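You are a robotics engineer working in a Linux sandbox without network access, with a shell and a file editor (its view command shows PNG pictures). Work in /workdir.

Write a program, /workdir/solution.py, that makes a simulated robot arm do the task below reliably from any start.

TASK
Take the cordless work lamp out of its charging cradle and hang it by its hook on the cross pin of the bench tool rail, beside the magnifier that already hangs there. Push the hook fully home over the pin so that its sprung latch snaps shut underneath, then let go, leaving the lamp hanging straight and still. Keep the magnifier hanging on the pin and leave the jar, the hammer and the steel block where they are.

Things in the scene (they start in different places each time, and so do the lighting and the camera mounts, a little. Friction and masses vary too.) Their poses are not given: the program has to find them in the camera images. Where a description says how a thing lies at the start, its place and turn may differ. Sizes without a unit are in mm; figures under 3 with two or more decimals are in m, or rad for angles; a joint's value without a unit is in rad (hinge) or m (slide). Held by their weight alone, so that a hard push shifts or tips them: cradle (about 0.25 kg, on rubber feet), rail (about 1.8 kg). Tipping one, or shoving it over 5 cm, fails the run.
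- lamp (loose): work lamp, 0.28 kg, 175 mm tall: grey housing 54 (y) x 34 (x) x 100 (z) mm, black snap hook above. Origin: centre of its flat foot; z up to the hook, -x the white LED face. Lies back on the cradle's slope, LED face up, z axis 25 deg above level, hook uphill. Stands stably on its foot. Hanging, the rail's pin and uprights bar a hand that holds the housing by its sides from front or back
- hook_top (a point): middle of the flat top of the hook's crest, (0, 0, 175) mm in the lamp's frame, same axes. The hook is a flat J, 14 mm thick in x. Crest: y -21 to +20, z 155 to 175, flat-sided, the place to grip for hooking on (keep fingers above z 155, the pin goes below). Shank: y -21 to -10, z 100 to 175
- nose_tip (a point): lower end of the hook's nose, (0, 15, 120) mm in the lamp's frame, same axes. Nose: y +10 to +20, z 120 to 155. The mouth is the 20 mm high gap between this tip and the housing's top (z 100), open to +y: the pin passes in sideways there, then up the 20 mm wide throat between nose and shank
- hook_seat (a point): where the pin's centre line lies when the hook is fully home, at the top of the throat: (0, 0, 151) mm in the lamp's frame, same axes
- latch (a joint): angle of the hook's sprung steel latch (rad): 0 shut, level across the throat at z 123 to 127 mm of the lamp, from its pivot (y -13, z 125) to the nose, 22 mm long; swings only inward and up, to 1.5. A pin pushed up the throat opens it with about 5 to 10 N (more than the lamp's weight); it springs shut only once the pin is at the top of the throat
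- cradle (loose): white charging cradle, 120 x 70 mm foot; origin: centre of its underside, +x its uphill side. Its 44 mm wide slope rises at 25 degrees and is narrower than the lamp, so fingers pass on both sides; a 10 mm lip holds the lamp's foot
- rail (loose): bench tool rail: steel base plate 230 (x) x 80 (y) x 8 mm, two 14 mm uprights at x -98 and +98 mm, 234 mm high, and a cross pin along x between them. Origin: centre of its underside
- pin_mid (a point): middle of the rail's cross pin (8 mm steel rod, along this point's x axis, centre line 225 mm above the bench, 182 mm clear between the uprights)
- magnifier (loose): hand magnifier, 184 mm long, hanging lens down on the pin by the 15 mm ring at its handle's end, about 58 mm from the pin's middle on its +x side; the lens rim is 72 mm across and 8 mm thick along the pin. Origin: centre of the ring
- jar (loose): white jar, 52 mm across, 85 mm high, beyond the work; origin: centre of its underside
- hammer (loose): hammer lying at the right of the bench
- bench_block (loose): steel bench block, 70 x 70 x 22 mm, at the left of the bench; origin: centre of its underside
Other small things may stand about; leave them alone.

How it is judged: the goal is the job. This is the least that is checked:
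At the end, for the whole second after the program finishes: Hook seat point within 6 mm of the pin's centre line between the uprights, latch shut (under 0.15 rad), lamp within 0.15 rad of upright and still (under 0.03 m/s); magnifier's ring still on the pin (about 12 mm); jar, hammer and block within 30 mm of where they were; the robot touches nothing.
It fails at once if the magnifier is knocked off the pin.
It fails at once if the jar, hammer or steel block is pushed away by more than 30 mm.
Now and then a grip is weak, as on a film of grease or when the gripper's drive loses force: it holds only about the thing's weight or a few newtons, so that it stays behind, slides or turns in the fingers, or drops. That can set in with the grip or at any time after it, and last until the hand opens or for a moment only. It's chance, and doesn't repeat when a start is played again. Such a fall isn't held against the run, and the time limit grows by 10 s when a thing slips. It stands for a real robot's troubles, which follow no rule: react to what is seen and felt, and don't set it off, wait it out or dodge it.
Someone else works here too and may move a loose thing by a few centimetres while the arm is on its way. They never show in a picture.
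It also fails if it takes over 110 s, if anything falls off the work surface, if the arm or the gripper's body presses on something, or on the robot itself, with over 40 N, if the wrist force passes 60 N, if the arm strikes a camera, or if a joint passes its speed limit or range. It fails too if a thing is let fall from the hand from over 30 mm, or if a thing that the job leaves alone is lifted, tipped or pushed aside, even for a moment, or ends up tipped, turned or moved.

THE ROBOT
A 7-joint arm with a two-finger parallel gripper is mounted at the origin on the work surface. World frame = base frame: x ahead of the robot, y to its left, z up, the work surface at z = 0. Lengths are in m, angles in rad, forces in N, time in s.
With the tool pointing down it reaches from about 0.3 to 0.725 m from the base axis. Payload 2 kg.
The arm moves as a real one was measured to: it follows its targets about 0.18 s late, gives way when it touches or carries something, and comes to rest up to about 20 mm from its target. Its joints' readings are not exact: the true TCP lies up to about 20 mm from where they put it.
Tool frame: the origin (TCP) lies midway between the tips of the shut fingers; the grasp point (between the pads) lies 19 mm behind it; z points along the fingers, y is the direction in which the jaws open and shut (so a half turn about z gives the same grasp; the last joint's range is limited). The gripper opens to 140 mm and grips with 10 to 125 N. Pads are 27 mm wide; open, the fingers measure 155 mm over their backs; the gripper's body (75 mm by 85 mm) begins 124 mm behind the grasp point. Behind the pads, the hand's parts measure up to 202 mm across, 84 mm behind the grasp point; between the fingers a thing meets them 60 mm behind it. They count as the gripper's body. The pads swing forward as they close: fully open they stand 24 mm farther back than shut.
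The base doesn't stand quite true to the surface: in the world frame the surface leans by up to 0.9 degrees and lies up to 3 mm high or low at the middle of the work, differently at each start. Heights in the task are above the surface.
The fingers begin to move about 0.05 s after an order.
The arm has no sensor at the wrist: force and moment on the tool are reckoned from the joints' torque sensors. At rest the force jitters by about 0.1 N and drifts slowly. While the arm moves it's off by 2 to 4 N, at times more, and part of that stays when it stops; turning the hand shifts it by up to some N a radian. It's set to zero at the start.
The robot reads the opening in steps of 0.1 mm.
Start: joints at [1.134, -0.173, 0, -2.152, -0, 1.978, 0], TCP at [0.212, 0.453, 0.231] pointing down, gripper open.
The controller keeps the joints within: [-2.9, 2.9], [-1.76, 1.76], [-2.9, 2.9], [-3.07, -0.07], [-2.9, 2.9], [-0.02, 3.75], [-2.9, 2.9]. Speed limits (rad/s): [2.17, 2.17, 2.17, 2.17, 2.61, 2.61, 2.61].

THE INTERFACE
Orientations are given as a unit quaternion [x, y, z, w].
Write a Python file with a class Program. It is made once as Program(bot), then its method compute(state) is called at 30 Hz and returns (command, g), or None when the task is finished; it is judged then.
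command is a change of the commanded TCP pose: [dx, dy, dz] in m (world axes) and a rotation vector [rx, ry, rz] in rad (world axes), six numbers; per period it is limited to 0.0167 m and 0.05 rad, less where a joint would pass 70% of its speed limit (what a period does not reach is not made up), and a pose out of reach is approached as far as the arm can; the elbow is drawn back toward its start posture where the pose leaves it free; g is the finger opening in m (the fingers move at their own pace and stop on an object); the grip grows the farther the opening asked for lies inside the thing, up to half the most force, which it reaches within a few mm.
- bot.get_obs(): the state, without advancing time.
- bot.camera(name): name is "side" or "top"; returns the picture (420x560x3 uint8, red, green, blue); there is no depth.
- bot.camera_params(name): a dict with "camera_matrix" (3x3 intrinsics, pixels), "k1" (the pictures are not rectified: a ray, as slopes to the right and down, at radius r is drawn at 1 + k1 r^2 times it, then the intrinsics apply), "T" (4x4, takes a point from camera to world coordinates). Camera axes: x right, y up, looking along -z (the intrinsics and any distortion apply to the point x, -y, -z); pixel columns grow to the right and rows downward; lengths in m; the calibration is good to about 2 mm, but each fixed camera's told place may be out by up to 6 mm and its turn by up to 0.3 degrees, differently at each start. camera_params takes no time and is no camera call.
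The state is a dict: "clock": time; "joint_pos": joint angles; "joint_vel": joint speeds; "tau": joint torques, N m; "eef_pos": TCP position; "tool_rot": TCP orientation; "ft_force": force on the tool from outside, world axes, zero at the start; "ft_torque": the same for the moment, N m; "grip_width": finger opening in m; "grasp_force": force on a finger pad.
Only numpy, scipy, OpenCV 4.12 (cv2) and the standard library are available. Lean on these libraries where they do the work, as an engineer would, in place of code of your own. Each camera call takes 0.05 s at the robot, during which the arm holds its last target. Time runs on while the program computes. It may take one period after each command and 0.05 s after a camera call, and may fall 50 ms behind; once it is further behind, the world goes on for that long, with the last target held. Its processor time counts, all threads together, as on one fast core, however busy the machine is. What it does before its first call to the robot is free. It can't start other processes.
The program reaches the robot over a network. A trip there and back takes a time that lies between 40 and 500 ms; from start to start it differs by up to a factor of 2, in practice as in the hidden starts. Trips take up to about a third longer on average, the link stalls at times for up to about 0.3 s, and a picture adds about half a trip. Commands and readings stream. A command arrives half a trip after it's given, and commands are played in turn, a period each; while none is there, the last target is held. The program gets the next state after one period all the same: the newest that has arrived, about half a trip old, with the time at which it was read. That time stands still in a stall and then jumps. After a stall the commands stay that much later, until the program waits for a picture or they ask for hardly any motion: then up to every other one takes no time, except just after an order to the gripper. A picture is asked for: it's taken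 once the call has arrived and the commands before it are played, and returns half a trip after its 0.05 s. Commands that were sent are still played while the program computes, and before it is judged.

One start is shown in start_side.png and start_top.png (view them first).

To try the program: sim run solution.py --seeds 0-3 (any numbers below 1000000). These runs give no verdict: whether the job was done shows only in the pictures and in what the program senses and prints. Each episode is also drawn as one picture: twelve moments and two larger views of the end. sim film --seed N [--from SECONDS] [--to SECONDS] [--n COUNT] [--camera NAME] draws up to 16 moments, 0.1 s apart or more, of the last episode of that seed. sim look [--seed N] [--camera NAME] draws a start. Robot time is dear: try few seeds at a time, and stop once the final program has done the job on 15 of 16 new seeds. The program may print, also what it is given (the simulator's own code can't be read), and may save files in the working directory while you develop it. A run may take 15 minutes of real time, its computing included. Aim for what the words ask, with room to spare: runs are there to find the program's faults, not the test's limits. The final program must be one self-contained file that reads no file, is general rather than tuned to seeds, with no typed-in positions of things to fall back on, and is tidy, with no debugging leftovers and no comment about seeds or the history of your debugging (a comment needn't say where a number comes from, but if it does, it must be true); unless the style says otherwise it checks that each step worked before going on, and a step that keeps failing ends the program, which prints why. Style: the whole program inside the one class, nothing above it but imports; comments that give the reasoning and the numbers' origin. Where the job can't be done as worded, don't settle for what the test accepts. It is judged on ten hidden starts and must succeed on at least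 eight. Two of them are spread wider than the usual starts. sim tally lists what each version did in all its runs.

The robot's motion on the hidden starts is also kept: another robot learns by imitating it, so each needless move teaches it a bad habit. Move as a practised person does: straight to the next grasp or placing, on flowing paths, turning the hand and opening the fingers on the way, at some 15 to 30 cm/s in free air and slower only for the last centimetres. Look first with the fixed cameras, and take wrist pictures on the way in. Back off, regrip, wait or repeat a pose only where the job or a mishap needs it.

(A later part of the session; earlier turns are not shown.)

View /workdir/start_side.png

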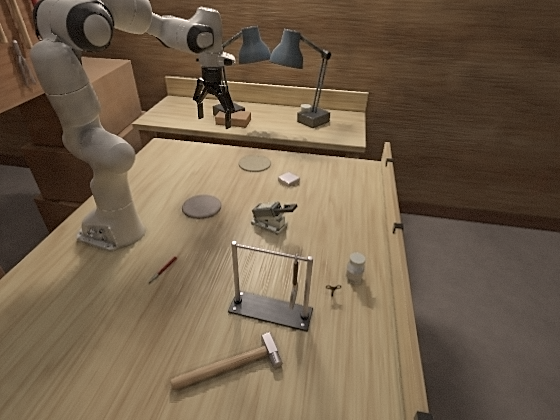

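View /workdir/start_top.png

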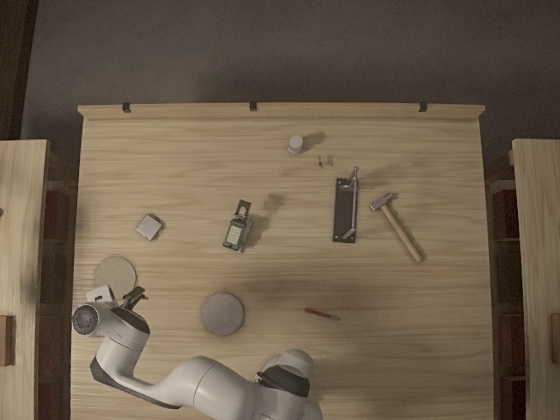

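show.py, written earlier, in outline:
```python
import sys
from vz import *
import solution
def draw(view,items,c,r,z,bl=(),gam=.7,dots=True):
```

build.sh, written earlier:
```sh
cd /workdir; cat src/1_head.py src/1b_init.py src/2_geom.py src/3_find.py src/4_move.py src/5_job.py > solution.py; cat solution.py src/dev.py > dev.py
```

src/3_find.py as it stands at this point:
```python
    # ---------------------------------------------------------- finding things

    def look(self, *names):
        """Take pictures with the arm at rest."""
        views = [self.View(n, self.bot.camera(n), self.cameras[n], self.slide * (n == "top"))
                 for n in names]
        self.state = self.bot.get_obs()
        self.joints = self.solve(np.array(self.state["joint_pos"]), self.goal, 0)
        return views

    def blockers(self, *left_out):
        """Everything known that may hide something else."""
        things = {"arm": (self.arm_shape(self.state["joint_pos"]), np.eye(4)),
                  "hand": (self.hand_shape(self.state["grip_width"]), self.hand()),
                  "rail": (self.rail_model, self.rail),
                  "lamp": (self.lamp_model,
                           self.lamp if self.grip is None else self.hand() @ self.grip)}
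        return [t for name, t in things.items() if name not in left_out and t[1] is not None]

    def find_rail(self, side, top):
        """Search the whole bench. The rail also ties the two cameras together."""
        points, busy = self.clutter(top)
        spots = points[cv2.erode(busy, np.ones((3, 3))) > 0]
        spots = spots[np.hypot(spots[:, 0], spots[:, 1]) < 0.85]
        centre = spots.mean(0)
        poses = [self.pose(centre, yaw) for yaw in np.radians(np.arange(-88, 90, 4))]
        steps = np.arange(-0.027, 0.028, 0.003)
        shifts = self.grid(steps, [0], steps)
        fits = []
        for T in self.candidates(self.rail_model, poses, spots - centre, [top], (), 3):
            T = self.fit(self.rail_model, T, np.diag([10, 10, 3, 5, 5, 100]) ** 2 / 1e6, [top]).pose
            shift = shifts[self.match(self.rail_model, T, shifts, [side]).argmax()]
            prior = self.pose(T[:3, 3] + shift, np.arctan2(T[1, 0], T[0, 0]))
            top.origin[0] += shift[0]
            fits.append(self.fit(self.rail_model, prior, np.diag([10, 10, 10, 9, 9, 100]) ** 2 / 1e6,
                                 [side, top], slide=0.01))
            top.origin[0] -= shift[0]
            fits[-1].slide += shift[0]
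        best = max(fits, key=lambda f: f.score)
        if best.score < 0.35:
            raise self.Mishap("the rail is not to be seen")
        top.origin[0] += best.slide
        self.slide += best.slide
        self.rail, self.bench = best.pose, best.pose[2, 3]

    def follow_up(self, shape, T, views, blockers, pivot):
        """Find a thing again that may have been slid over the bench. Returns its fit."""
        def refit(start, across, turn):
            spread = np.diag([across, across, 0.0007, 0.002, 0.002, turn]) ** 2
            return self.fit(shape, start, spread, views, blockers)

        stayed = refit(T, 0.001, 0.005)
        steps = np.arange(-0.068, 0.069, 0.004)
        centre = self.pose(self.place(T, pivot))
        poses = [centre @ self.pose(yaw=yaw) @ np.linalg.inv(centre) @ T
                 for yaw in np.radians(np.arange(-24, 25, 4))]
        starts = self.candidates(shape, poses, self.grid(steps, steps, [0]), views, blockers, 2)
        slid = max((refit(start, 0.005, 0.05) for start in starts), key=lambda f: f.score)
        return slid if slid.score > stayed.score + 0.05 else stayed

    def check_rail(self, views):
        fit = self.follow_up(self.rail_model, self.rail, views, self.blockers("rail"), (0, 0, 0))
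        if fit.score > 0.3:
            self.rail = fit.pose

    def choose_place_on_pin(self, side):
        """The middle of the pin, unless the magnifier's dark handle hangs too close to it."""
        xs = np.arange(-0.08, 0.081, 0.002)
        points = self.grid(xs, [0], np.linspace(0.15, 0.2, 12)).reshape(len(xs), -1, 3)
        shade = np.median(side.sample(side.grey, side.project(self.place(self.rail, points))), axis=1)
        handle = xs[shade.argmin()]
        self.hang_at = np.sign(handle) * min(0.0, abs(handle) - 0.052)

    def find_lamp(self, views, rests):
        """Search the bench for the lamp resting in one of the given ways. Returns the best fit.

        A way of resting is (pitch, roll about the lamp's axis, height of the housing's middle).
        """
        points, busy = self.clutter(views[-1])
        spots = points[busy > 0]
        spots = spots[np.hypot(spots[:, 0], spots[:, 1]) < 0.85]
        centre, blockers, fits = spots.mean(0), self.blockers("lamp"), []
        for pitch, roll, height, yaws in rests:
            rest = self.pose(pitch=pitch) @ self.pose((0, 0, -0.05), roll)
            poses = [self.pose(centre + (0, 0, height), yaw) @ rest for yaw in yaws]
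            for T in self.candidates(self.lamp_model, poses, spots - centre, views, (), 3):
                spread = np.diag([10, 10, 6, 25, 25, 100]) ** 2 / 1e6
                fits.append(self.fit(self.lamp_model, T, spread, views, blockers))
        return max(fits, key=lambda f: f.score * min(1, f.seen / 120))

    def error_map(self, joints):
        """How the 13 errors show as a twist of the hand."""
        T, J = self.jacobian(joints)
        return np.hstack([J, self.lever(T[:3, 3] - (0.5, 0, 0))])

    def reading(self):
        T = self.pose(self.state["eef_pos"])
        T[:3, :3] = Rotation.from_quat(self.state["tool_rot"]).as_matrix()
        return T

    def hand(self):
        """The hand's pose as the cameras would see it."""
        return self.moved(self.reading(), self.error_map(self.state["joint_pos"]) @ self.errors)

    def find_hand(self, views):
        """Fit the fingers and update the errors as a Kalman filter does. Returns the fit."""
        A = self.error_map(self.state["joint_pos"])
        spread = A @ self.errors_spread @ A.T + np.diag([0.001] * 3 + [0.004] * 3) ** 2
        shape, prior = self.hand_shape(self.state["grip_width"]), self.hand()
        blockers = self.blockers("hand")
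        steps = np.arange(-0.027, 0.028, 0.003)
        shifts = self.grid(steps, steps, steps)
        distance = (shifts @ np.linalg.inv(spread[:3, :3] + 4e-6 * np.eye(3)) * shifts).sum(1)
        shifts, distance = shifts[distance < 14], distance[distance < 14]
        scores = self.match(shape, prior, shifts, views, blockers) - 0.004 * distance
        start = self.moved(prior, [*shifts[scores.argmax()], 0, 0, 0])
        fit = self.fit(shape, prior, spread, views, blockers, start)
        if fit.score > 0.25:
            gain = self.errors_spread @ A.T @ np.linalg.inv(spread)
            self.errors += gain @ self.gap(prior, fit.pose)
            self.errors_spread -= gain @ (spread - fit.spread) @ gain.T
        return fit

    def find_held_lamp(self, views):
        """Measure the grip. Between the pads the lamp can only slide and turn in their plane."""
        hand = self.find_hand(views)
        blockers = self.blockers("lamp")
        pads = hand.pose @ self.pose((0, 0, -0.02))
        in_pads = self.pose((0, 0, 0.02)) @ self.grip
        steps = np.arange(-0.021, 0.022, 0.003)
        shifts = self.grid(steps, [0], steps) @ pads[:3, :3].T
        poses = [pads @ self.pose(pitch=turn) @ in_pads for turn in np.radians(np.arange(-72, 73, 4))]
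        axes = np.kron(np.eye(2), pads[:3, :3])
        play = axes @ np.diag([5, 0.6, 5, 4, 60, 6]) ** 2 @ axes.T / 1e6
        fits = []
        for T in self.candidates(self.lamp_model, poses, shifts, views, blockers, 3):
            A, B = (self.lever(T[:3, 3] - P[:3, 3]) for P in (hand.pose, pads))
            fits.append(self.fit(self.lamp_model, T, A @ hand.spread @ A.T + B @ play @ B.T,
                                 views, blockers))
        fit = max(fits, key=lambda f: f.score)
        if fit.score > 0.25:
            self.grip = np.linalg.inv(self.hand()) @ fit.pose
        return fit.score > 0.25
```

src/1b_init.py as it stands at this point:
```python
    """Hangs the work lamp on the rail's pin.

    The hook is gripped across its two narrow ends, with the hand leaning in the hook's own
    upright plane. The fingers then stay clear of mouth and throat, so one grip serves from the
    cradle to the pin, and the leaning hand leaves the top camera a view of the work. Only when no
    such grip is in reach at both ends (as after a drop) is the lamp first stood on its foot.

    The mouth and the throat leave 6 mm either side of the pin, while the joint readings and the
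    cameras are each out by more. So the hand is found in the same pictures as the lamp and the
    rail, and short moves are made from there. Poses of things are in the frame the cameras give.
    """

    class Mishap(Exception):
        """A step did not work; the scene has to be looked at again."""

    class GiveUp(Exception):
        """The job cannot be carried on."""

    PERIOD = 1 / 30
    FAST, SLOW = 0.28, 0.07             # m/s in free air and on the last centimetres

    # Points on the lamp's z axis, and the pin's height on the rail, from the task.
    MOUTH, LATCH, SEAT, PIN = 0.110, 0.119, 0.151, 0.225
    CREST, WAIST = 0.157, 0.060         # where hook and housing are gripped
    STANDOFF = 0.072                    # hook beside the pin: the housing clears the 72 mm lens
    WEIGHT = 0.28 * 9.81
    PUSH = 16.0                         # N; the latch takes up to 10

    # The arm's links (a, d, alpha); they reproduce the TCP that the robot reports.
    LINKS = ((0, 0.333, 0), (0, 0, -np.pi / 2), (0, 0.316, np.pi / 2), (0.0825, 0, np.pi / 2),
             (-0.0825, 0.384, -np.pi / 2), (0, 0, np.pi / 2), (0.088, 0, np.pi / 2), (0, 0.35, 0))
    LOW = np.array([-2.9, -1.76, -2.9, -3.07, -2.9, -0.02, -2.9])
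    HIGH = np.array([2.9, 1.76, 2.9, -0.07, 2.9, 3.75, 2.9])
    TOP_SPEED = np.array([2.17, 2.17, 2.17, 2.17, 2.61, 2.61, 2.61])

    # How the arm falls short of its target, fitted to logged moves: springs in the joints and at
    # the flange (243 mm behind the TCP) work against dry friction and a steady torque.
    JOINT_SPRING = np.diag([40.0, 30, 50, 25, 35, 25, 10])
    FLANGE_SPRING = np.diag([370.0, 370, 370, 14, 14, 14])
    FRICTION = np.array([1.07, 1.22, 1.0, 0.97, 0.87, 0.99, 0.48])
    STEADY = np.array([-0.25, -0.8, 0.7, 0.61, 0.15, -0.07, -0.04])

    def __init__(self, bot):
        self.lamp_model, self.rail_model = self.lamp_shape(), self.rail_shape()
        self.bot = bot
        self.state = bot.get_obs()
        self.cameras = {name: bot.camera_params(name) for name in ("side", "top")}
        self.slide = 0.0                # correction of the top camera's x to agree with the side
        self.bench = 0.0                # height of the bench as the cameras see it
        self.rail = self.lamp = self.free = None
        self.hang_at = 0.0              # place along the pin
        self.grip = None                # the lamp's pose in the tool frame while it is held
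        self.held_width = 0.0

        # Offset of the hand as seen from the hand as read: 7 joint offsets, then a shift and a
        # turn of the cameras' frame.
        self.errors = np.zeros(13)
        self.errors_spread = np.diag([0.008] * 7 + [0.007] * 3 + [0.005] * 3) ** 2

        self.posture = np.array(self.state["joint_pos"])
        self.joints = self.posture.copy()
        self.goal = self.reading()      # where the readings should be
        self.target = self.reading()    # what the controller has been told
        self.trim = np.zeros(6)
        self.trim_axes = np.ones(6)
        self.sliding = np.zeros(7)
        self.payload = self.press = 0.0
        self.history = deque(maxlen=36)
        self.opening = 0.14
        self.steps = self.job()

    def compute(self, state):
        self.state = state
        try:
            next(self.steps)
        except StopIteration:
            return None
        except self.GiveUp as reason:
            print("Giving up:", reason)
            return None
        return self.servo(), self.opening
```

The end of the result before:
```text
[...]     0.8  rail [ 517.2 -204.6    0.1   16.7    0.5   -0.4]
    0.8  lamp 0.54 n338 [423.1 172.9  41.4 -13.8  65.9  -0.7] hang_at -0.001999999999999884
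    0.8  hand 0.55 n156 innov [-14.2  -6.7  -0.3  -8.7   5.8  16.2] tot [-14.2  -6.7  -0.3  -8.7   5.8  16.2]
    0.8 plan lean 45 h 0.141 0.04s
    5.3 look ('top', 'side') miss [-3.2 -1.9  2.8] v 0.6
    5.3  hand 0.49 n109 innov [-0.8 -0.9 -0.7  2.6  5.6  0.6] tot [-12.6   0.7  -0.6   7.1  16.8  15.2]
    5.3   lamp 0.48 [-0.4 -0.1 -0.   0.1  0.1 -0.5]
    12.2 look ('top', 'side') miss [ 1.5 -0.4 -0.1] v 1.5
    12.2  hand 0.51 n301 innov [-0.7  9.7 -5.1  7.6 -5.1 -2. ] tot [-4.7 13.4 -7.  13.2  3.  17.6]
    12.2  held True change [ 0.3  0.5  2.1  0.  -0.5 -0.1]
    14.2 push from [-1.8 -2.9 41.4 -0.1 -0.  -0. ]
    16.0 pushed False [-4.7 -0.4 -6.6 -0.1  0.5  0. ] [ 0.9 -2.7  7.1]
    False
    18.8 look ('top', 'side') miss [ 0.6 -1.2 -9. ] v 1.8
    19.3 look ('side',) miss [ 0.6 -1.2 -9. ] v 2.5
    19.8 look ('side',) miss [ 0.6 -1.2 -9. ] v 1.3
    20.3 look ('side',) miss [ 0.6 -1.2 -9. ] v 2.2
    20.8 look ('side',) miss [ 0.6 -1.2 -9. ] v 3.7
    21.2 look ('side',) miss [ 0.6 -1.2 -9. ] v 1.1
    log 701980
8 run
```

```bash
cd /workdir; cat > an.py <<'E'
from show import *
np.set_printoptions(precision=1,suppress=True,linewidth=200)
from scipy.spatial.transform import Rotation as Ro
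K=dict(zip(range(10),'701506 728131 700550 706347 701669 707949 711638 688100 730459 701980'.split()))
def e(T): return np.r_[T[:3,3]*1e3,Ro.from_matrix(T[:3,:3]).as_euler('ZYX',True)]
if __name__=='__main__':
  ims=[]
  for s,k in K.items():
    L,pics,cams,slide=getlog(k);out=[];i0=max(i for i,p in enumerate(pics) if len(p['img'])==2)
    for p in pics[i0:]:
        st=p['state'];b=p['before'];pr.state=st;pr.errors=b['errors'];pr.rail=b['rail'];pr.grip=None;pr.lamp=b['lamp'];pr.hang_at=0
        V=[P.View(n,im,cams[n],slide*(n=='top')) for n,im in p['img'].items()]
        T=pr.on_pin(.151,0,0);bl=pr.blockers('lamp');ax=np.kron(np.eye(2),T[:3,:3]);A=pr.lever(-.151*T[:3,2])
        sp=A@ax@np.diag([6,.3,6,1,20,30])**2@ax.T@A.T/1e6
        g=np.arange(-.015,.016,.002);st0=pr.candidates(pr.lamp_model,[T],pr.grid(g,[0],g),V[-1:],bl,1)[0]
        f=pr.fit(pr.lamp_model,T,sp,V[-1:],bl,st0);out.append(e(pr.pose((0,0,-.225))@np.linalg.inv(pr.rail)@f.pose@pr.pose((0,0,.151))))
        if p is pics[i0]: ims+=[draw(v,[(pr.lamp_model,f.pose),(pr.rail_model,pr.rail)],pr.place(T,(0,0,.09)),40,6,bl[:2]) for v in V[-1:]];sc=f.score
    out=np.array(out);print(s,'%.2f'%sc,'x',out[:,0],'z',out[:,2],'yaw',out[0,3].round(1),'pitch',out[:,4])
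    Y=[l for l in L if l['press']>0 and l['rel'] is not None];print('    ',np.array([(l['rel'][2],l['st']['ft_force'][2]) for l in Y[-28::3]]).T.round(1).tolist())
    Z=[l for l in L if l['rel'] is None][-60:];
  sheet(ims,4)
E
python3 an.py
```

View /tmp/a.png

```text
0 0.51 x [7.9] z [-3.3] yaw 1.7 pitch [0.3]
     [[27.7, 26.0, 22.2, 14.4, -2.8, -4.1, -4.2, -4.2, -4.3, -4.4], [8.0, 9.9, 11.7, 6.6, 4.3, 9.6, 10.5, 11.8, 13.0, 14.3]]
1 0.51 x [2.5] z [6.1] yaw -1.2 pitch [-0.7]
     [[30.2, 29.0, 25.3, 19.5, 9.2, -0.9, -1.4, -1.5, -1.5, -1.6], [1.3, 2.7, 3.4, 4.0, 0.4, 5.3, 5.4, 6.7, 7.1, 8.1]]
2 0.52 x [ 1.7 -0.3  0.8  1.7  0.5  1.8] z [ 0.2 -3.1 -1.8 -0.6 -2.5 -1.2] yaw -0.1 pitch [-0.4  0.6  0.  -0.5 -0.  -0.1]
     [[19.5, 11.7, -0.3, -6.4, -6.5, -6.6, -6.7, -6.8, -6.8, -6.9], [7.0, 2.8, -3.7, 4.3, 5.0, 6.4, 8.0, 9.3, 10.1, 10.8]]
3 0.54 x [-0.9 -1.5 -0.7 -1.3 -0.9 -0.8] z [-1.1 -2.6 -1.1 -2.1 -1.6 -1.4] yaw 0.6 pitch [-1.  -0.5 -0.9 -0.5 -0.6 -0.7]
     [[32.7, 30.7, 25.7, 17.6, 4.3, 0.9, 0.9, 0.8, 0.8, 0.7], [3.6, 3.4, 3.3, 3.6, -4.5, 8.6, 7.7, 8.4, 9.8, 11.5]]
4 0.43 x [-1.9 -1.8 -2.7 -2.7 -2.3 -2. ] z [ 3.3  2.3 -0.2 -0.2  0.9  2.4] yaw -1.0 pitch [-0.2 -0.4  0.2  0.8 -0.1 -0.3]
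     [[30.0, 26.0, 22.1, 16.0, 5.6, -2.0, -2.0, -2.1, -2.1, -2.2], [-0.2, 4.9, 3.0, 2.6, -5.1, 2.3, 2.8, 4.1, 5.5, 6.5]]
5 0.63 x [-0.7 -0.5 -0.2 -0.7 -0.1 -0.7] z [-0.2  0.2  0.9 -0.2  1.3  0.1] yaw -0.4 pitch [0.3 0.4 0.2 0.4 0.2 0.4]
     [[27.3, 25.4, 21.0, 13.8, -1.8, -3.3, -3.3, -3.4, -3.5, -3.6], [5.1, 5.6, 5.3, 2.3, 1.8, 7.9, 6.8, 7.6, 9.1, 10.4]]
6 0.55 x [ 0.   0.1 -0.   0.2  0.1  0.2] z [-0.3  0.6 -0.1  0.   0.1  0.1] yaw -0.6 pitch [-0.6 -0.2 -0.4 -0.2 -0.2 -0.3]
     [[26.0, 21.0, 7.6, -2.4, -2.6, -2.6, -2.6, -2.7, -2.8, -2.8], [12.8, 10.3, 0.3, 6.3, 6.8, 6.5, 7.2, 8.5, 9.8, 9.8]]
7 0.46 x [-4.5 -4.5 -4.7 -4.6 -4.5 -4.6] z [-2.5 -4.3 -2.6 -2.9 -3.9 -2.8] yaw 1.9 pitch [0.9 0.8 0.9 0.8 0.8 0.7]
     [[27.3, 27.5, 26.5, 22.8, 14.8, 0.9, -3.1, -3.1, -3.2, -3.2], [6.2, 5.7, 6.9, 7.1, 4.4, -0.8, 8.6, 7.7, 9.1, 10.1]]
8 0.54 x [-1.7 -1.3 -1.8 -1.4 -1.7 -1.4] z [-0.1  2.1  0.3  1.7  0.6  1.3] yaw -1.4 pitch [-0.3 -0.4  0.3  0.1  0.2  0.1]
     [[29.5, 28.0, 23.7, 15.1, 2.1, -1.9, -1.9, -1.9, -2.0, -2.1], [3.4, 4.7, 4.5, 2.1, -5.4, 2.8, 3.3, 4.1, 5.6, 7.1]]
9 0.39 x [-7.3 -7.4 -7.5 -7.4 -7.3 -7.4] z [ 3.  -5.  -2.3  2.8 -0.7 -4.1] yaw 2.4 pitch [1.4 1.8 1.2 1.2 1.6 1.5]
     [[26.0, 22.1, 20.3, 15.1, 6.6, -6.6, -6.4, -6.4, -6.5, -6.5], [-0.8, 3.8, 2.5, 2.4, 1.4, 15.0, 4.4, 4.5, 5.5, 6.7]]
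```

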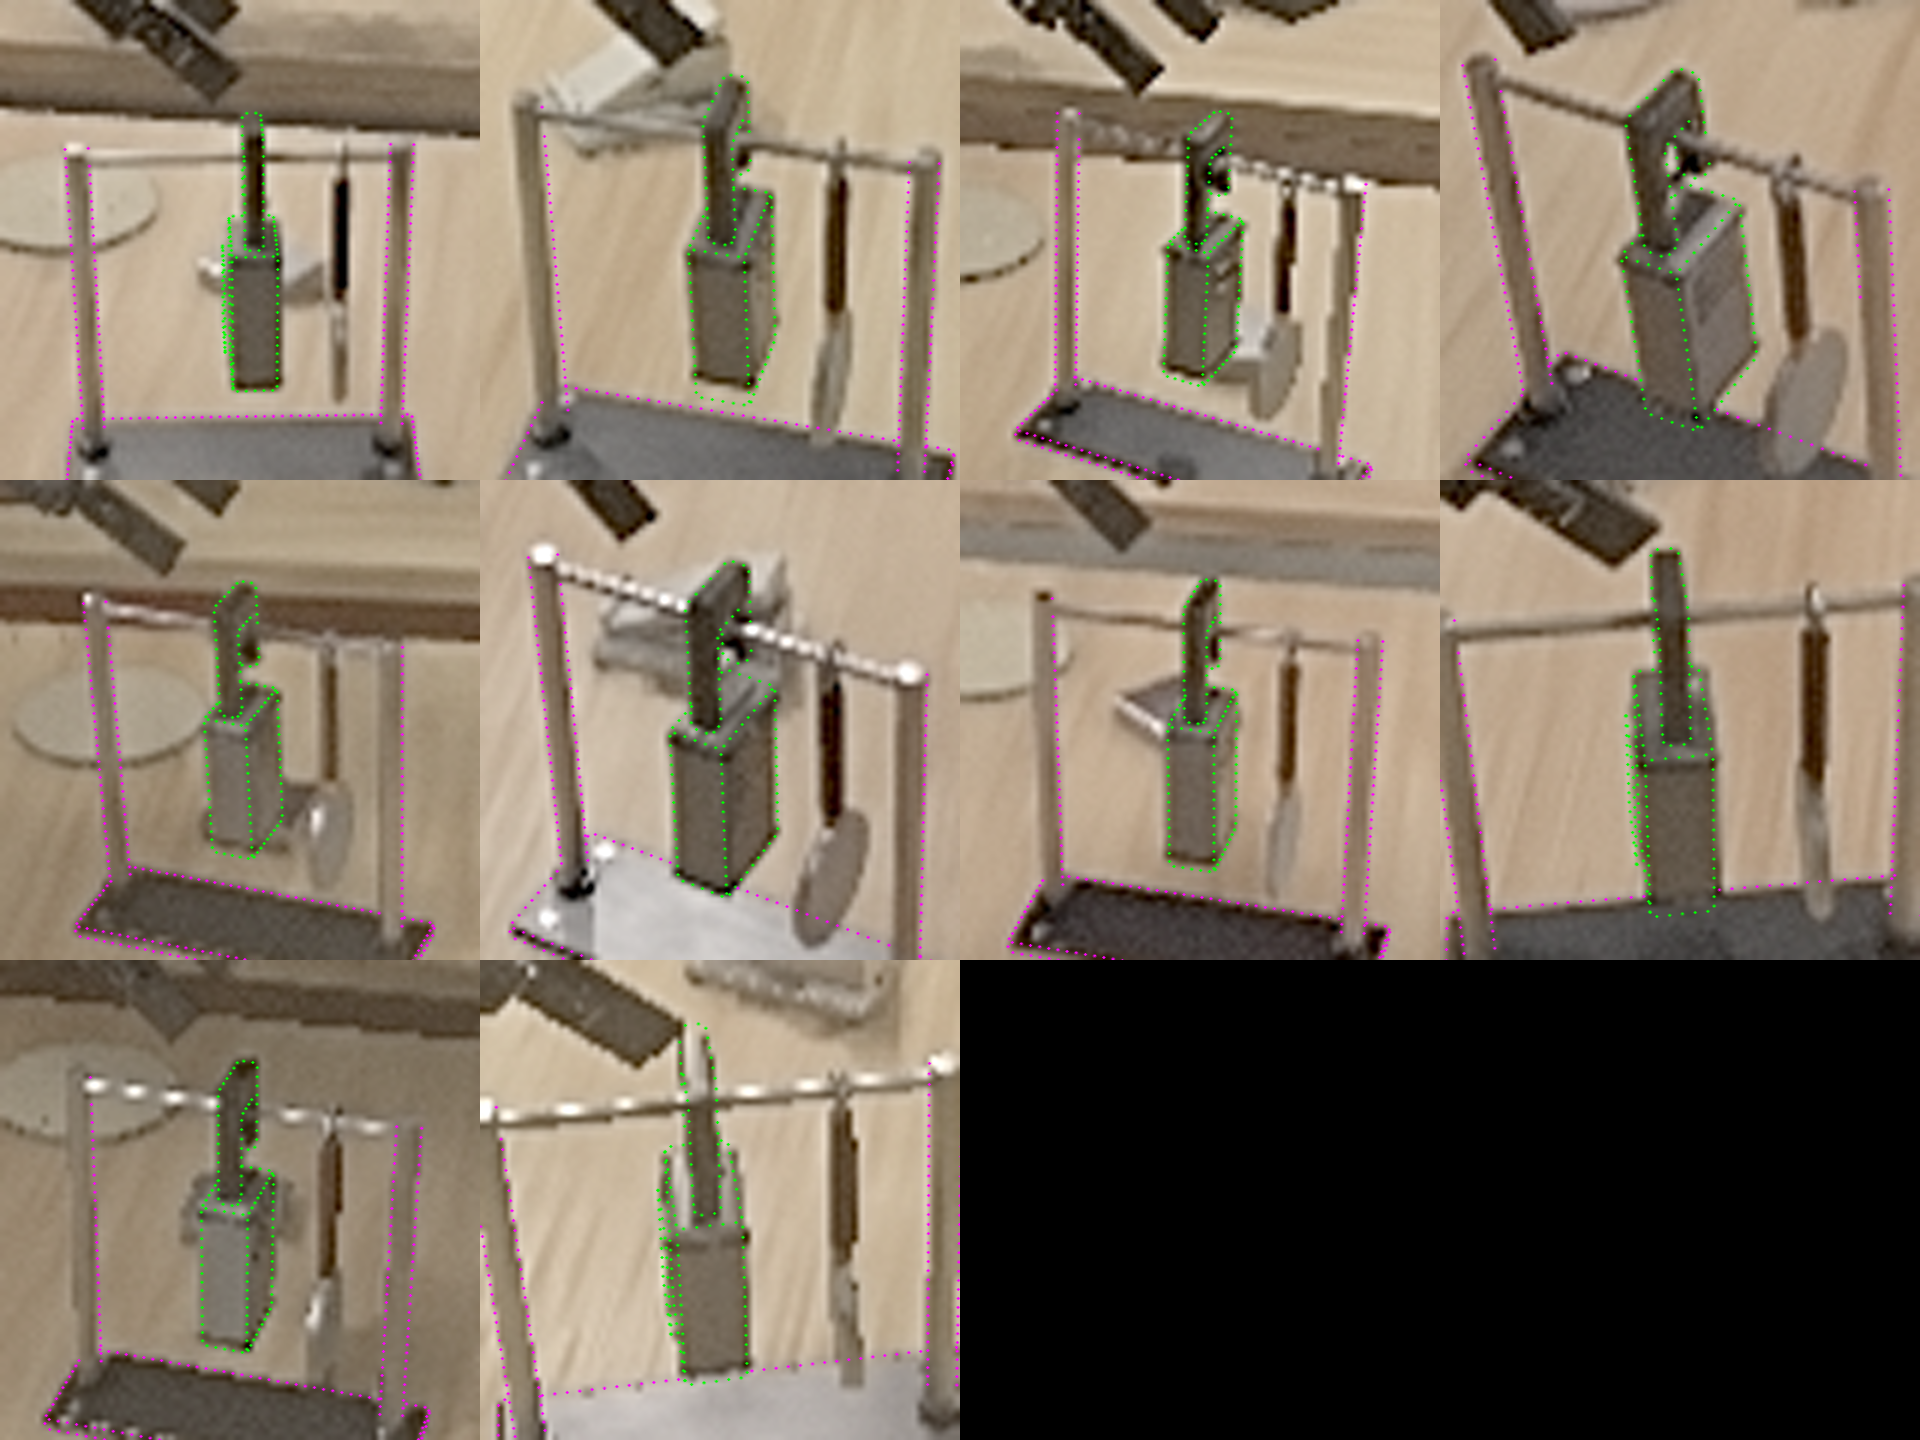

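```bash
cd /workdir; cat > an2.py <<'E'
from an import *
ims=[]
for s,k in K.items():
    L,pics,cams,slide=getlog(k);i0=max(i for i,p in enumerate(pics) if len(p['img'])==2)
    p=pics[i0];st=p['state'];b=p['before'];pr.state=st;pr.errors=b['errors'].copy();pr.errors_spread=b['errors_spread']+np.diag([0]*7+[.004**2]*3+[0]*3);pr.rail=b['rail'];pr.grip=None;pr.hang_at=0;pr.lamp=pr.on_pin(.151,0,0)
    V=[P.View(n,im,cams[n],slide*(n=='top')) for n,im in p['img'].items()];h=pr.hand();f=pr.find_hand(V)
    q=pics[i0-1];it=dict(q['items']);pr.state=q['state'];pr.errors=b['errors']
    print(s,'final hand innov',pr.gap(h,f.pose)*1e3,'| KF-fit at prehook',pr.gap(it['hand'],pr.hand())[:3]*1e3,'| lamp in fitted hand y,roll,yaw',e(np.linalg.inv(it['hand'])@it['lamp']@pr.pose((0,0,.157)))[:3])
    if s in (2,9,0,5):
        for n,im in q['img'].items(): ims.append(draw(P.View(n,im,cams[n],slide*(n=='top')),[(pr.lamp_model,it['lamp']),(pr.hand_shape(.041),it['hand']),(pr.rail_model,it['rail'])],pr.place(it['lamp'],(0,0,.1)),40,6))
sheet(ims,4)
Y=[]
for s in (1,9,6):
    L=getlog(K[s])[0];i=max(i for i,l in enumerate(L) if l['rel'] is not None);L=L[i-75:i+45];r=getlog(K[s])[1][-1]['before']['rail']
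    X=np.array([l['st']['eef_pos'] for l in L]);R=Ro.from_quat([l['st']['tool_rot'] for l in L])
    Y+=[('%d pos, rot(mrad/2)'%s,np.clip(np.c_[(X-X[75])@r[:3,:3]*1e3,(R*R[75].inv()).as_rotvec()@r[:3,:3]*500],-8,8)),('F',np.c_[np.array([l['st']['ft_force']-L[0]['st']['ft_force'] for l in L])@r[:3,:3],[(l['st']['grip_width']-.041)*200 for l in L]])]
plot(np.arange(len(L))/30,Y)
E
python3 an2.py
```

View /tmp/a.png

View /tmp/p.png

```text
0 final hand innov [ 0.7 -1.1 -0.2  7.3 -3.1 -5.9] | KF-fit at prehook [0.6 0.2 0.6] | lamp in fitted hand y,roll,yaw [  0.5   1.7 -22.8]
1 final hand innov [ 0.   1.8  0.3  2.7 -2.1 -2.6] | KF-fit at prehook [ 0.2 -0.2  0. ] | lamp in fitted hand y,roll,yaw [-15.    0.  -27.7]
2 final hand innov [ 2.4 -7.   2.7 -2.9 -0.7 -1.2] | KF-fit at prehook [0.2 0.2 0.6] | lamp in fitted hand y,roll,yaw [  5.8   2.3 -22.5]
3 final hand innov [ 1.1 -1.2  0.7  0.3 -1.2  1.7] | KF-fit at prehook [-0.1  0.  -0.3] | lamp in fitted hand y,roll,yaw [  6.4   1.4 -23. ]
4 final hand innov [ 1.8 -6.2 -0.   2.3  2.2 -3.4] | KF-fit at prehook [0.  0.1 0.6] | lamp in fitted hand y,roll,yaw [  0.4   1.1 -26. ]
5 final hand innov [-0.2 -0.2 -0.4 -0.1 -1.  -1.6] | KF-fit at prehook [ 0.5 -0.   0.5] | lamp in fitted hand y,roll,yaw [ -0.6  -0.8 -25.6]
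6 final hand innov [-0.3 -5.1  1.9  2.4 -3.7 -0.5] | KF-fit at prehook [0.6 0.7 0.4] | lamp in fitted hand y,roll,yaw [  5.9   2.8 -15.5]
7 final hand innov [ 0.8  0.6 -0.9  2.5  0.8 -1.3] | KF-fit at prehook [-0.   0.1  0.2] | lamp in fitted hand y,roll,yaw [ -3.6   0.2 -22.6]
8 final hand innov [ 1.9 -3.1 -0.3 -0.   1.4 -1. ] | KF-fit at prehook [0.1 0.4 0.6] | lamp in fitted hand y,roll,yaw [  1.7   1.  -22.8]
9 final hand innov [ 1.   0.8 -0.1  4.8 -3.2 -4.5] | KF-fit at prehook [ 0.3 -0.4 -0. ] | lamp in fitted hand y,roll,yaw [  2.9  -2.  -22.5]
```

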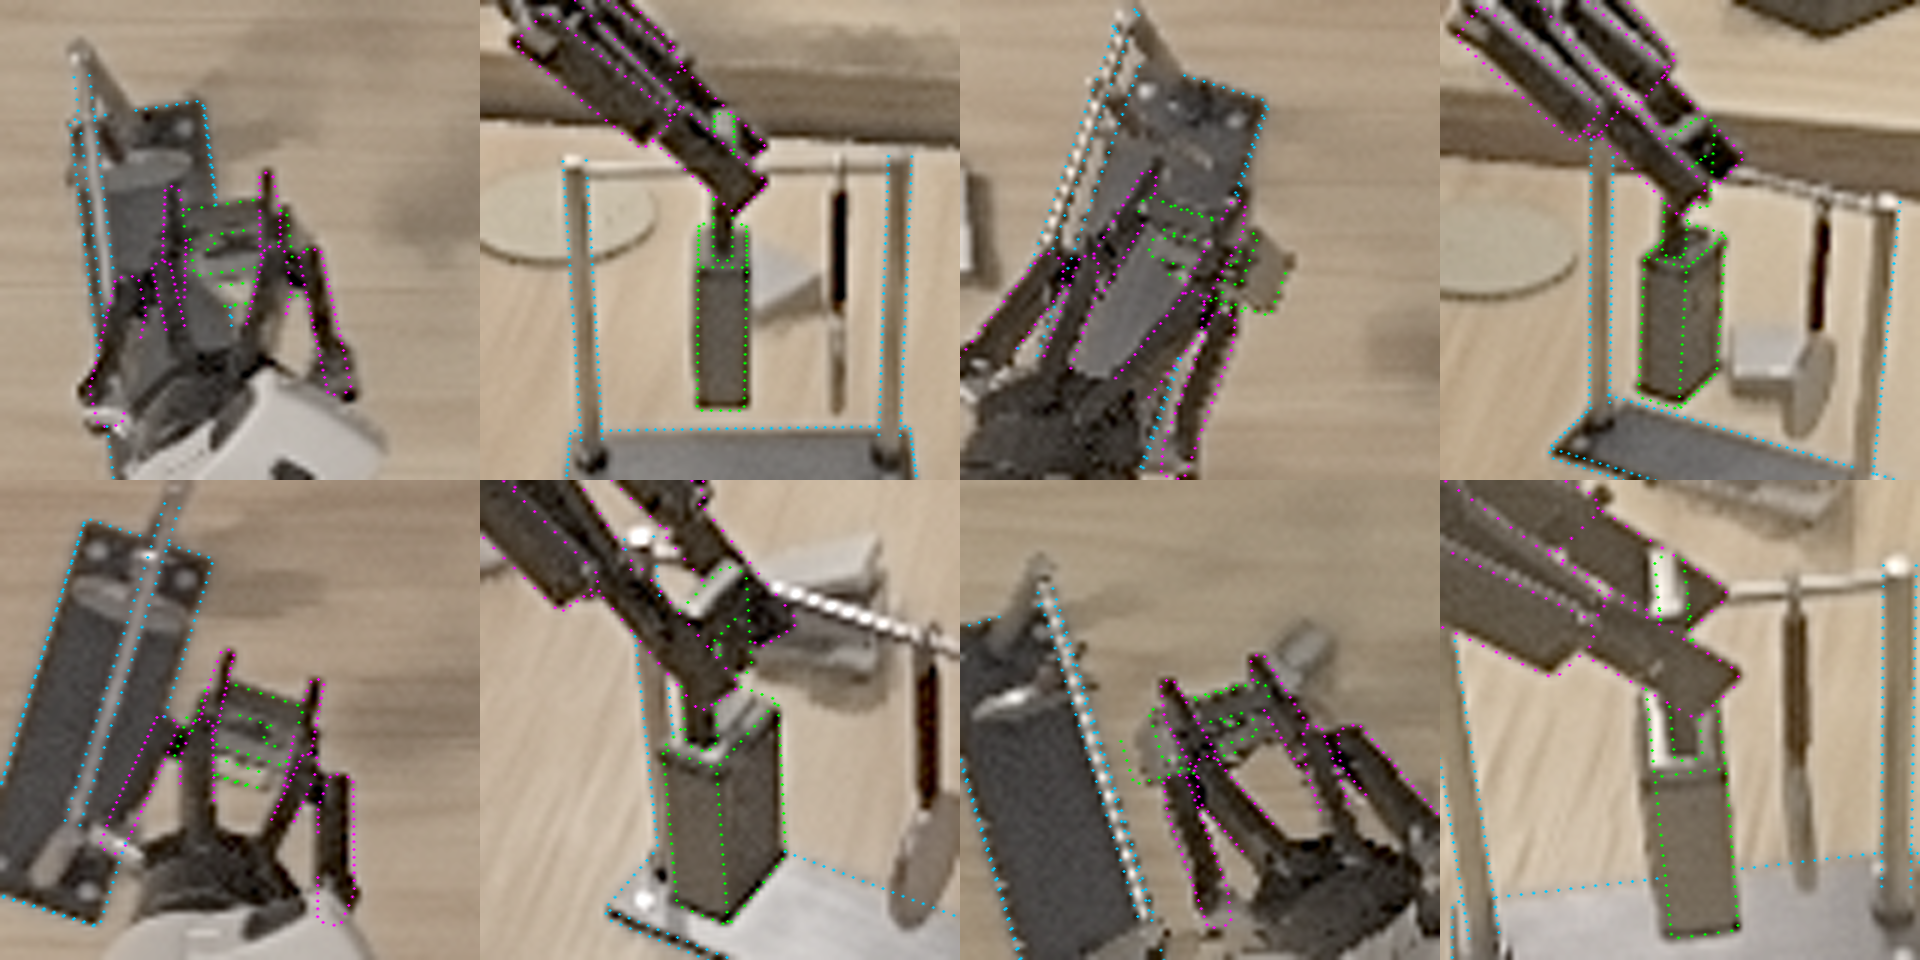

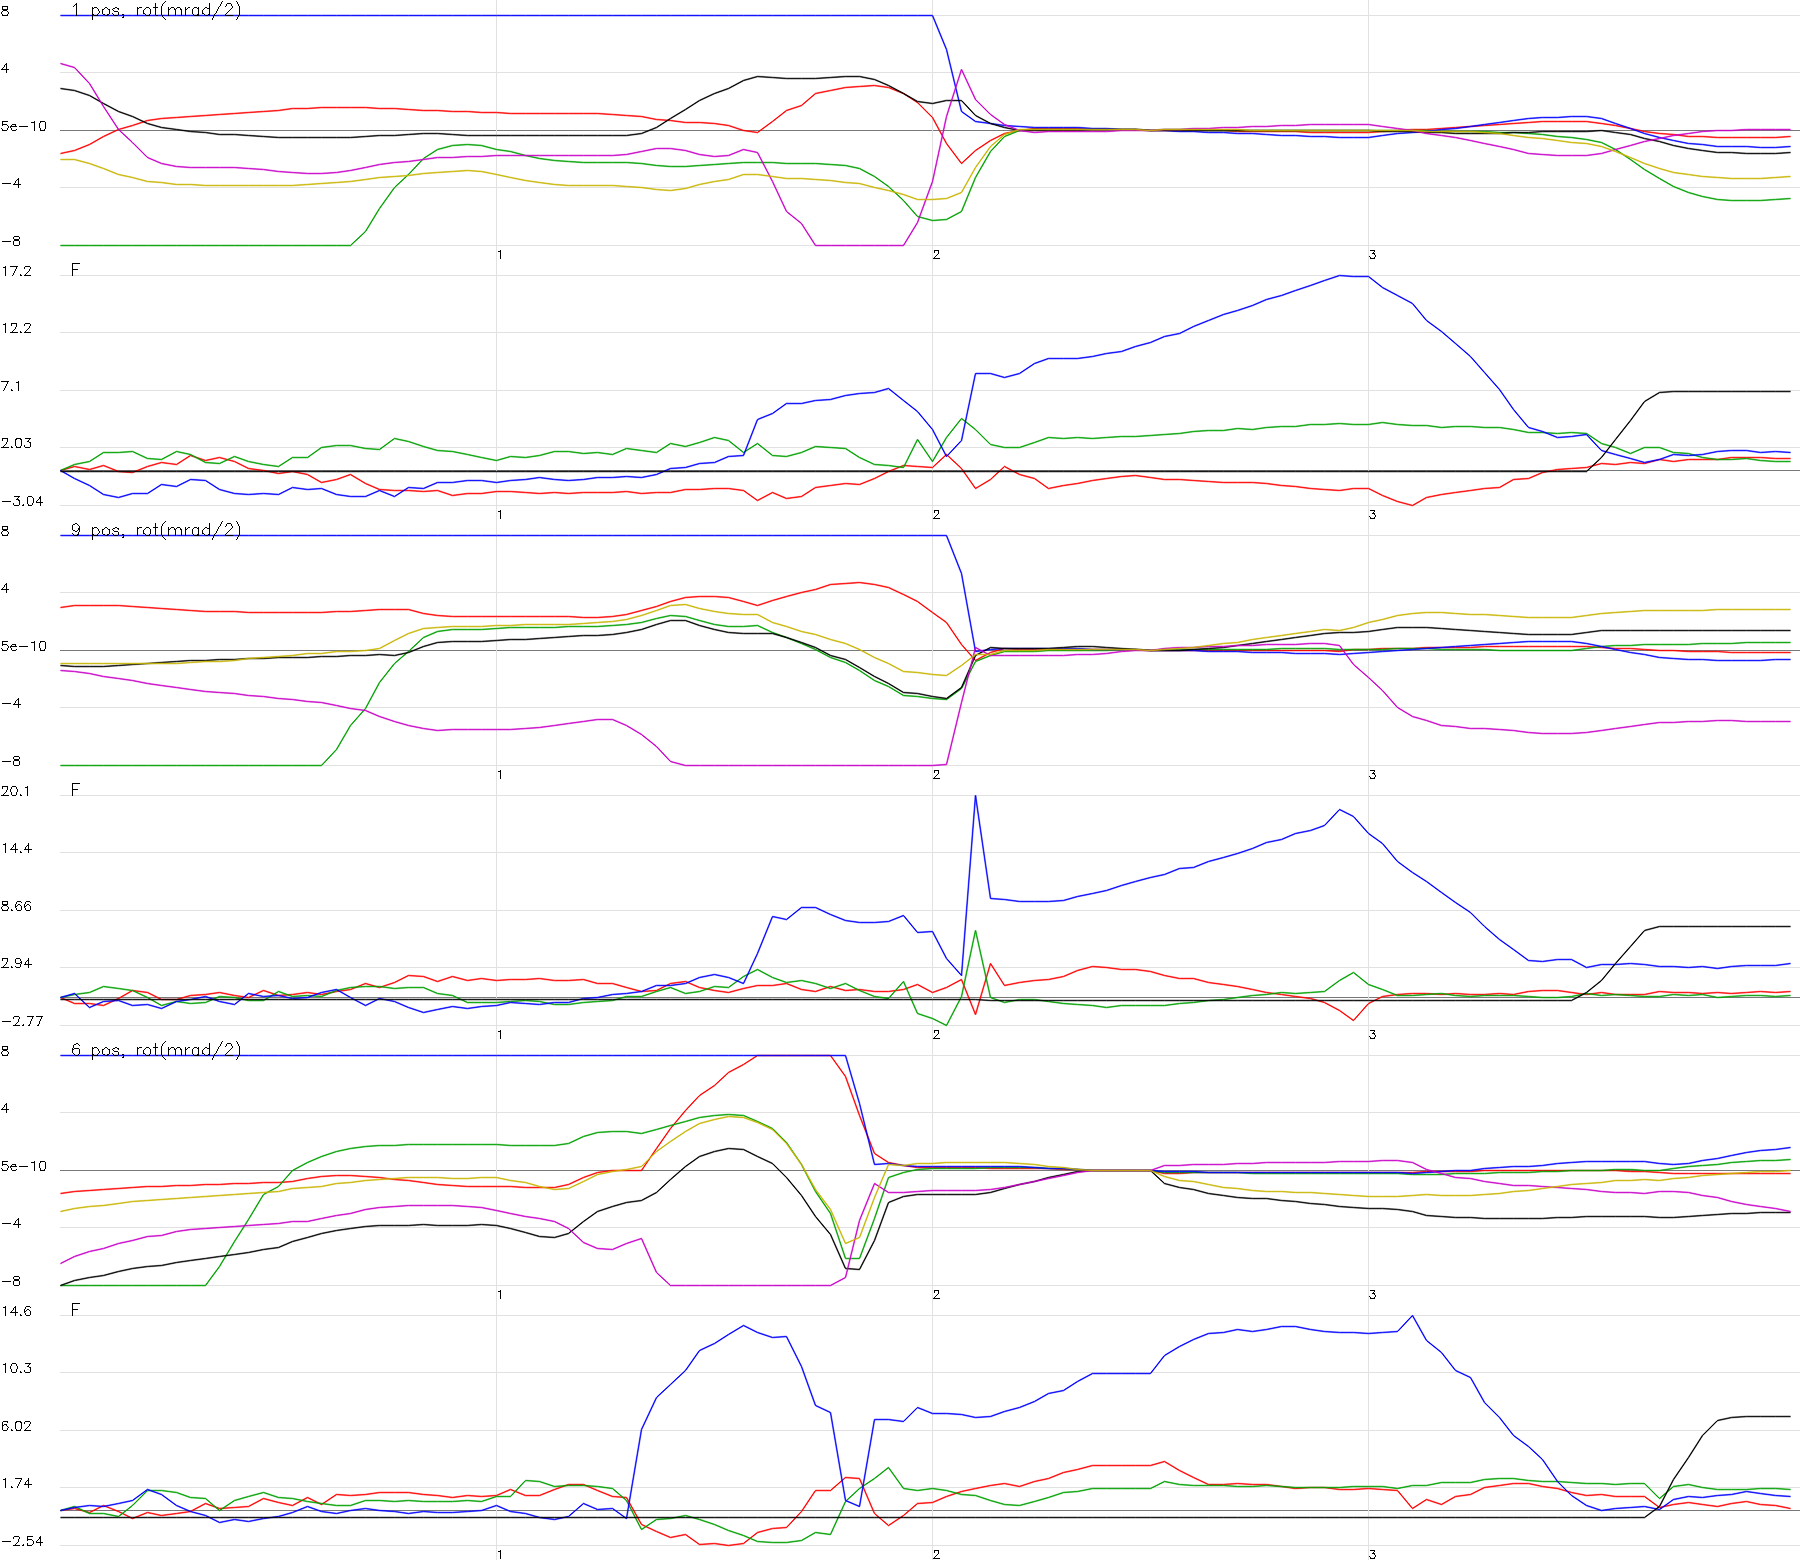

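```bash
cd /workdir; python3 - <<'E'
s=open('src/3_find.py').read()
s=s.replace('''    def find_held_lamp(self, views):''','''    def squared(self, grip):
        """The grip nearest to the given one in which the lamp is flat and centred on the pads."""
        on_hook = self.held_width == self.HOOK_WIDTH
        held = grip @ self.pose((0, -0.0005, self.CREST) if on_hook else (0, 0, self.WAIST))
        axis = held[:3, np.abs(held[1, :2]).argmax()]
        turn = np.cross(axis * np.sign(axis[1]), (0, 1, 0))
        return self.moved(held, [0, -held[1, 3], 0, *turn]) @ np.linalg.inv(held) @ grip

    def find_held_lamp(self, views):''').replace("self.pose((0, 0, 0.02)) @ self.grip","self.pose((0, 0, 0.02)) @ self.squared(self.grip)").replace("[5, 0.6, 5, 4, 60, 6]","[5, 0.3, 5, 2, 60, 2]")
open('src/3_find.py','w').write(s)
s=open('src/1b_init.py').read()
s=s.replace("    STANDOFF =","    HOOK_WIDTH = 0.041\n    STANDOFF =")
open('src/1b_init.py','w').write(s)
E
sh build.sh; cat > replay.py <<'E'
from an import *
import sys
pr.hang_at=0;pr.held_width=.041
def replay(k,mean,cov,show=False):
    L,pics,cams,slide=getlog(k);pr.errors=mean.copy();pr.errors_spread=cov.copy();out=[]
    i0=max(i for i,p in enumerate(pics) if len(p['img'])==2)
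    for i in (0,1,i0-1):
        p=pics[i];pr.state=p['state'];it=dict(p['items']);pr.rail=it['rail'];pr.lamp=it['lamp'];pr.grip=None
        V=[P.View(n,im,cams[n],slide*(n=='top')) for n,im in p['img'].items() if n=='side' or i!=1];h=pr.hand()
        if i==i0-1:
            pr.grip=pr.squared(p['before']['grip']);pr.find_held_lamp(V)
        else: pr.find_hand(V)
        out.append(pr.gap(h,pr.hand())[:3]*1e3)
        if i==1:
            pr.state=next(l for l in L if l['rel'] is not None)['st'];g0=np.linalg.inv(pr.hand())@it['lamp']@pr.pose((0,0,.157))
    j=max(i for i,l in enumerate(L) if l['rel'] is not None);pr.state=L[j-5]['st']
    rel=lambda:e(pr.pose((0,0,-.225))@np.linalg.inv(pr.rail)@pr.hand()@pr.grip@pr.pose((0,0,.151)))
    r=rel();j2=next(i for i in range(j,len(L)) if L[i]['st']['grip_width']>.0415);pr.state=L[j2-1]['st'];r2=rel()
    g1=pr.grip@pr.pose((0,0,.157))
    if show: print(k,'innov',*out,'pick err',(g1-g0)[:3,3]*1e3,'home',r[1:3],'release ypr',r2[3:])
    return pr.errors.copy(),np.r_[(g1-g0)[:3,3]*1e3,r[1:3]]
if __name__=='__main__':
  mean=np.zeros(13);cov=np.diag([0.008] * 7 + [0.007] * 3 + [0.005] * 3) ** 2
  for it in range(5):
    R=[replay(k,mean,cov,it in(0,4)) for k in K.values()];E=np.array([r[0] for r in R]);D=np.array([r[1] for r in R]);mean=mean+1.4*(E.mean(0)-mean)
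    print(mean*1e3,E.std(0)*1e3,D.mean(0),D.std(0))
E
OMP_NUM_THREADS=1 python3 replay.py
```

```text
701506 innov [-11.   -6.8  -1.8] [-1.5  3.2 -5.3] [-1.6  3.2 -3.5] pick err [-3.6 -1.4  2.3] home [ 3.3 -5.8] release ypr [0.9 0.6 1.2]
728131 innov [-8.8 -6.8 -3. ] [ 0.4 -4.6 -1.2] [ -4.8  15.4 -10. ] pick err [-17.6   0.3  -5.3] home [ 1.8 -1.5] release ypr [ 0.3 -0.5 -0.1]
700550 innov [-2.2 -4.  -1.4] [ 6.  10.4  0.7] [-0.  -1.3 -6.4] pick err [ 2.5  0.4 -2. ] home [ 0.2 -7.3] release ypr [ 0.1 -1.5  0.1]
706347 innov [-4.4 -5.5 -7. ] [0.6 2.5 1.8] [ 1.4 -3.   5.3] pick err [ 1.8 -1.  -0.8] home [-0.7  0.5] release ypr [ 0.1 -0.2 -0.4]
701669 innov [-11.4  -6.8  -2.6] [ 1.1  5.7 -2.8] [-0.9  4.2 -5.9] pick err [-2.7 -0.6 -2.6] home [ 1.7 -3.3] release ypr [0.2 0.5 1. ]
707949 innov [-12.4  -6.9   1.1] [0.2 1.1 0.4] [-3.1  2.8 -4.6] pick err [-1.3  1.  -3.8] home [ 0.4 -2.7] release ypr [ 0.5 -0.1 -0.1]
711638 innov [-6.1 -3.4 -1.8] [ 3.1 15.1 -3.4] [  1.3 -10.1   1.7] pick err [ 2.7 -2.2  6.5] home [ 1.2 -3.2] release ypr [ 0.3 -0.3 -0.1]
688100 innov [-14.6  -5.8  -1.2] [ 1.1  7.5 -0.2] [ 0.  -1.7 -0.8] pick err [-3.2 -1.1  2.9] home [-1.8 -4.2] release ypr [-0.4 -0.  -0.4]
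730459 innov [-10.6  -7.9  -4.8] [ 4.6  5.4 -0.2] [ 0.  -3.3 -3.2] pick err [-1.  -0.7 -0.3] home [ 1.6 -2.7] release ypr [ 0.3 -0.3  0.4]
701980 innov [-14.1  -6.6  -0.3] [-0.7 -0.9 -0.6] [-0.3  9.2 -5.1] pick err [ 4.9  2.  -4.2] home [-3.  -2.2] release ypr [-0.   1.8 -0.3]
[  6.4   0.5  11.5 -12.6   6.7  -8.6  -5.1  -2.3   0.6  -1.6   3.4   3.1   2.3] [1.6 4.3 2.6 2.9 1.7 2.7 1.9 4.1 3.2 2.7 3.8 3.  0.9] [-1.7 -0.3 -0.7  0.5 -3.2] [5.9 1.2 3.5 1.8 2.1]
[  1.7  -2.4   9.4 -13.3   8.5  -6.5  -8.2  -0.2   0.9  -0.3   4.2   4.    0.4] [2.3 4.1 2.4 2.7 2.2 2.6 2.1 3.9 3.6 2.7 3.8 2.8 1. ] [-1.6 -4.4  0.9  0.1 -3.5] [5.5 1.3 3.7 1.7 1.9]
[  1.8  -3.   11.1 -15.5  10.4  -5.7 -10.4  -1.    0.8  -0.8   4.1   4.2   0.5] [2.3 4.3 2.2 2.7 2.1 2.3 2.  3.8 3.7 2.7 3.8 2.8 1. ] [-1.  -3.4  0.1 -0.1 -2.8] [5.7 1.3 3.6 1.7 2.9]
[  0.9  -3.5  11.2 -16.1  11.5  -4.5 -11.8  -0.7   0.9  -0.5   3.9   4.5   0.1] [2.4 4.3 2.2 2.7 2.1 2.4 2.  3.7 3.8 2.7 3.8 2.8 1. ] [-0.9 -4.   0.4 -0.2 -2.8] [5.5 1.3 3.4 1.7 2.8]
701506 innov [-0.9 -3.3  1.3] [-3.  -1.8 -3.2] [-1.7  5.6 -1.5] pick err [-1.9 -5.2  3.9] home [ 2.8 -6.1] release ypr [0.9 0.5 1. ]
728131 innov [ 1.  -2.3  0.1] [ 1.6 -7.4 -1.2] [-5.  11.2 -6.2] pick err [-15.4  -3.2  -5.9] home [ 0.5 -0.4] release ypr [ 0.4 -0.4 -0.2]
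700550 innov [ 7.7 -0.   1.5] [3.6 4.8 2.9] [-0.6  2.9 -2.5] pick err [ 3.2 -2.7 -0.2] home [-1.3 -6.5] release ypr [-0.1 -1.1  0. ]
706347 innov [ 5.6 -1.8 -4.1] [0.9 0.7 1.1] [ 0.9 -8.6  9.5] pick err [ 2.9 -5.1 -0.2] home [-2.   0.1] release ypr [ 0.1 -0.1 -0.5]
701669 innov [-1.4 -2.9  0.7] [-0.7  0.6 -2.5] [-2.4  9.1 -3.2] pick err [-2.  -4.6 -0.8] home [ 1.  -3.2] release ypr [-0.   0.2  0.8]
707949 innov [-2.5 -3.4  4.1] [-0.5 -0.5  0.2] [-2.2 -1.8  0.1] pick err [-2.2 -4.9 -0.9] home [-1.7 -2.9] release ypr [ 0.4  0.  -0.5]
711638 innov [3.7 1.1 1.1] [ 1.2  8.7 -1. ] [ 1.4 -8.   4.1] pick err [ 4.  -6.3  7.9] home [ 0.9 -4. ] release ypr [ 0.3 -0.1 -0.2]
688100 innov [-5.  -1.5  1.3] [1.3 1.1 1.4] [-0.3 -3.8  1.8] pick err [-5.1 -2.7  3.9] home [-1.8 -4.6] release ypr [-0.5  0.2 -0.4]
730459 innov [-0.7 -3.7 -1.9] [ 2.  -1.9  2.1] [-0.2  0.9 -1. ] pick err [ 0.9 -4.1 -0.9] home [1.3 0. ] release ypr [ 0.3 -0.5  0.3]
701980 innov [-4.3 -2.5  2.6] [-0.2 -5.8  0.9] [-0.5  5.5 -2.1] pick err [ 3.2 -1.  -4.3] home [-3.  -1.9] release ypr [-0.1 -0.1 -0.2]
[  0.6  -3.5  11.5 -16.8  12.6  -3.7 -12.9  -1.    0.8  -0.5   3.7   4.7   0. ] [2.3 4.4 2.1 2.7 2.1 2.4 1.9 3.7 3.8 2.7 3.8 2.7 0.9] [-1.2 -4.   0.2 -0.3 -3. ] [5.5 1.5 3.9 1.8 2.3]
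```

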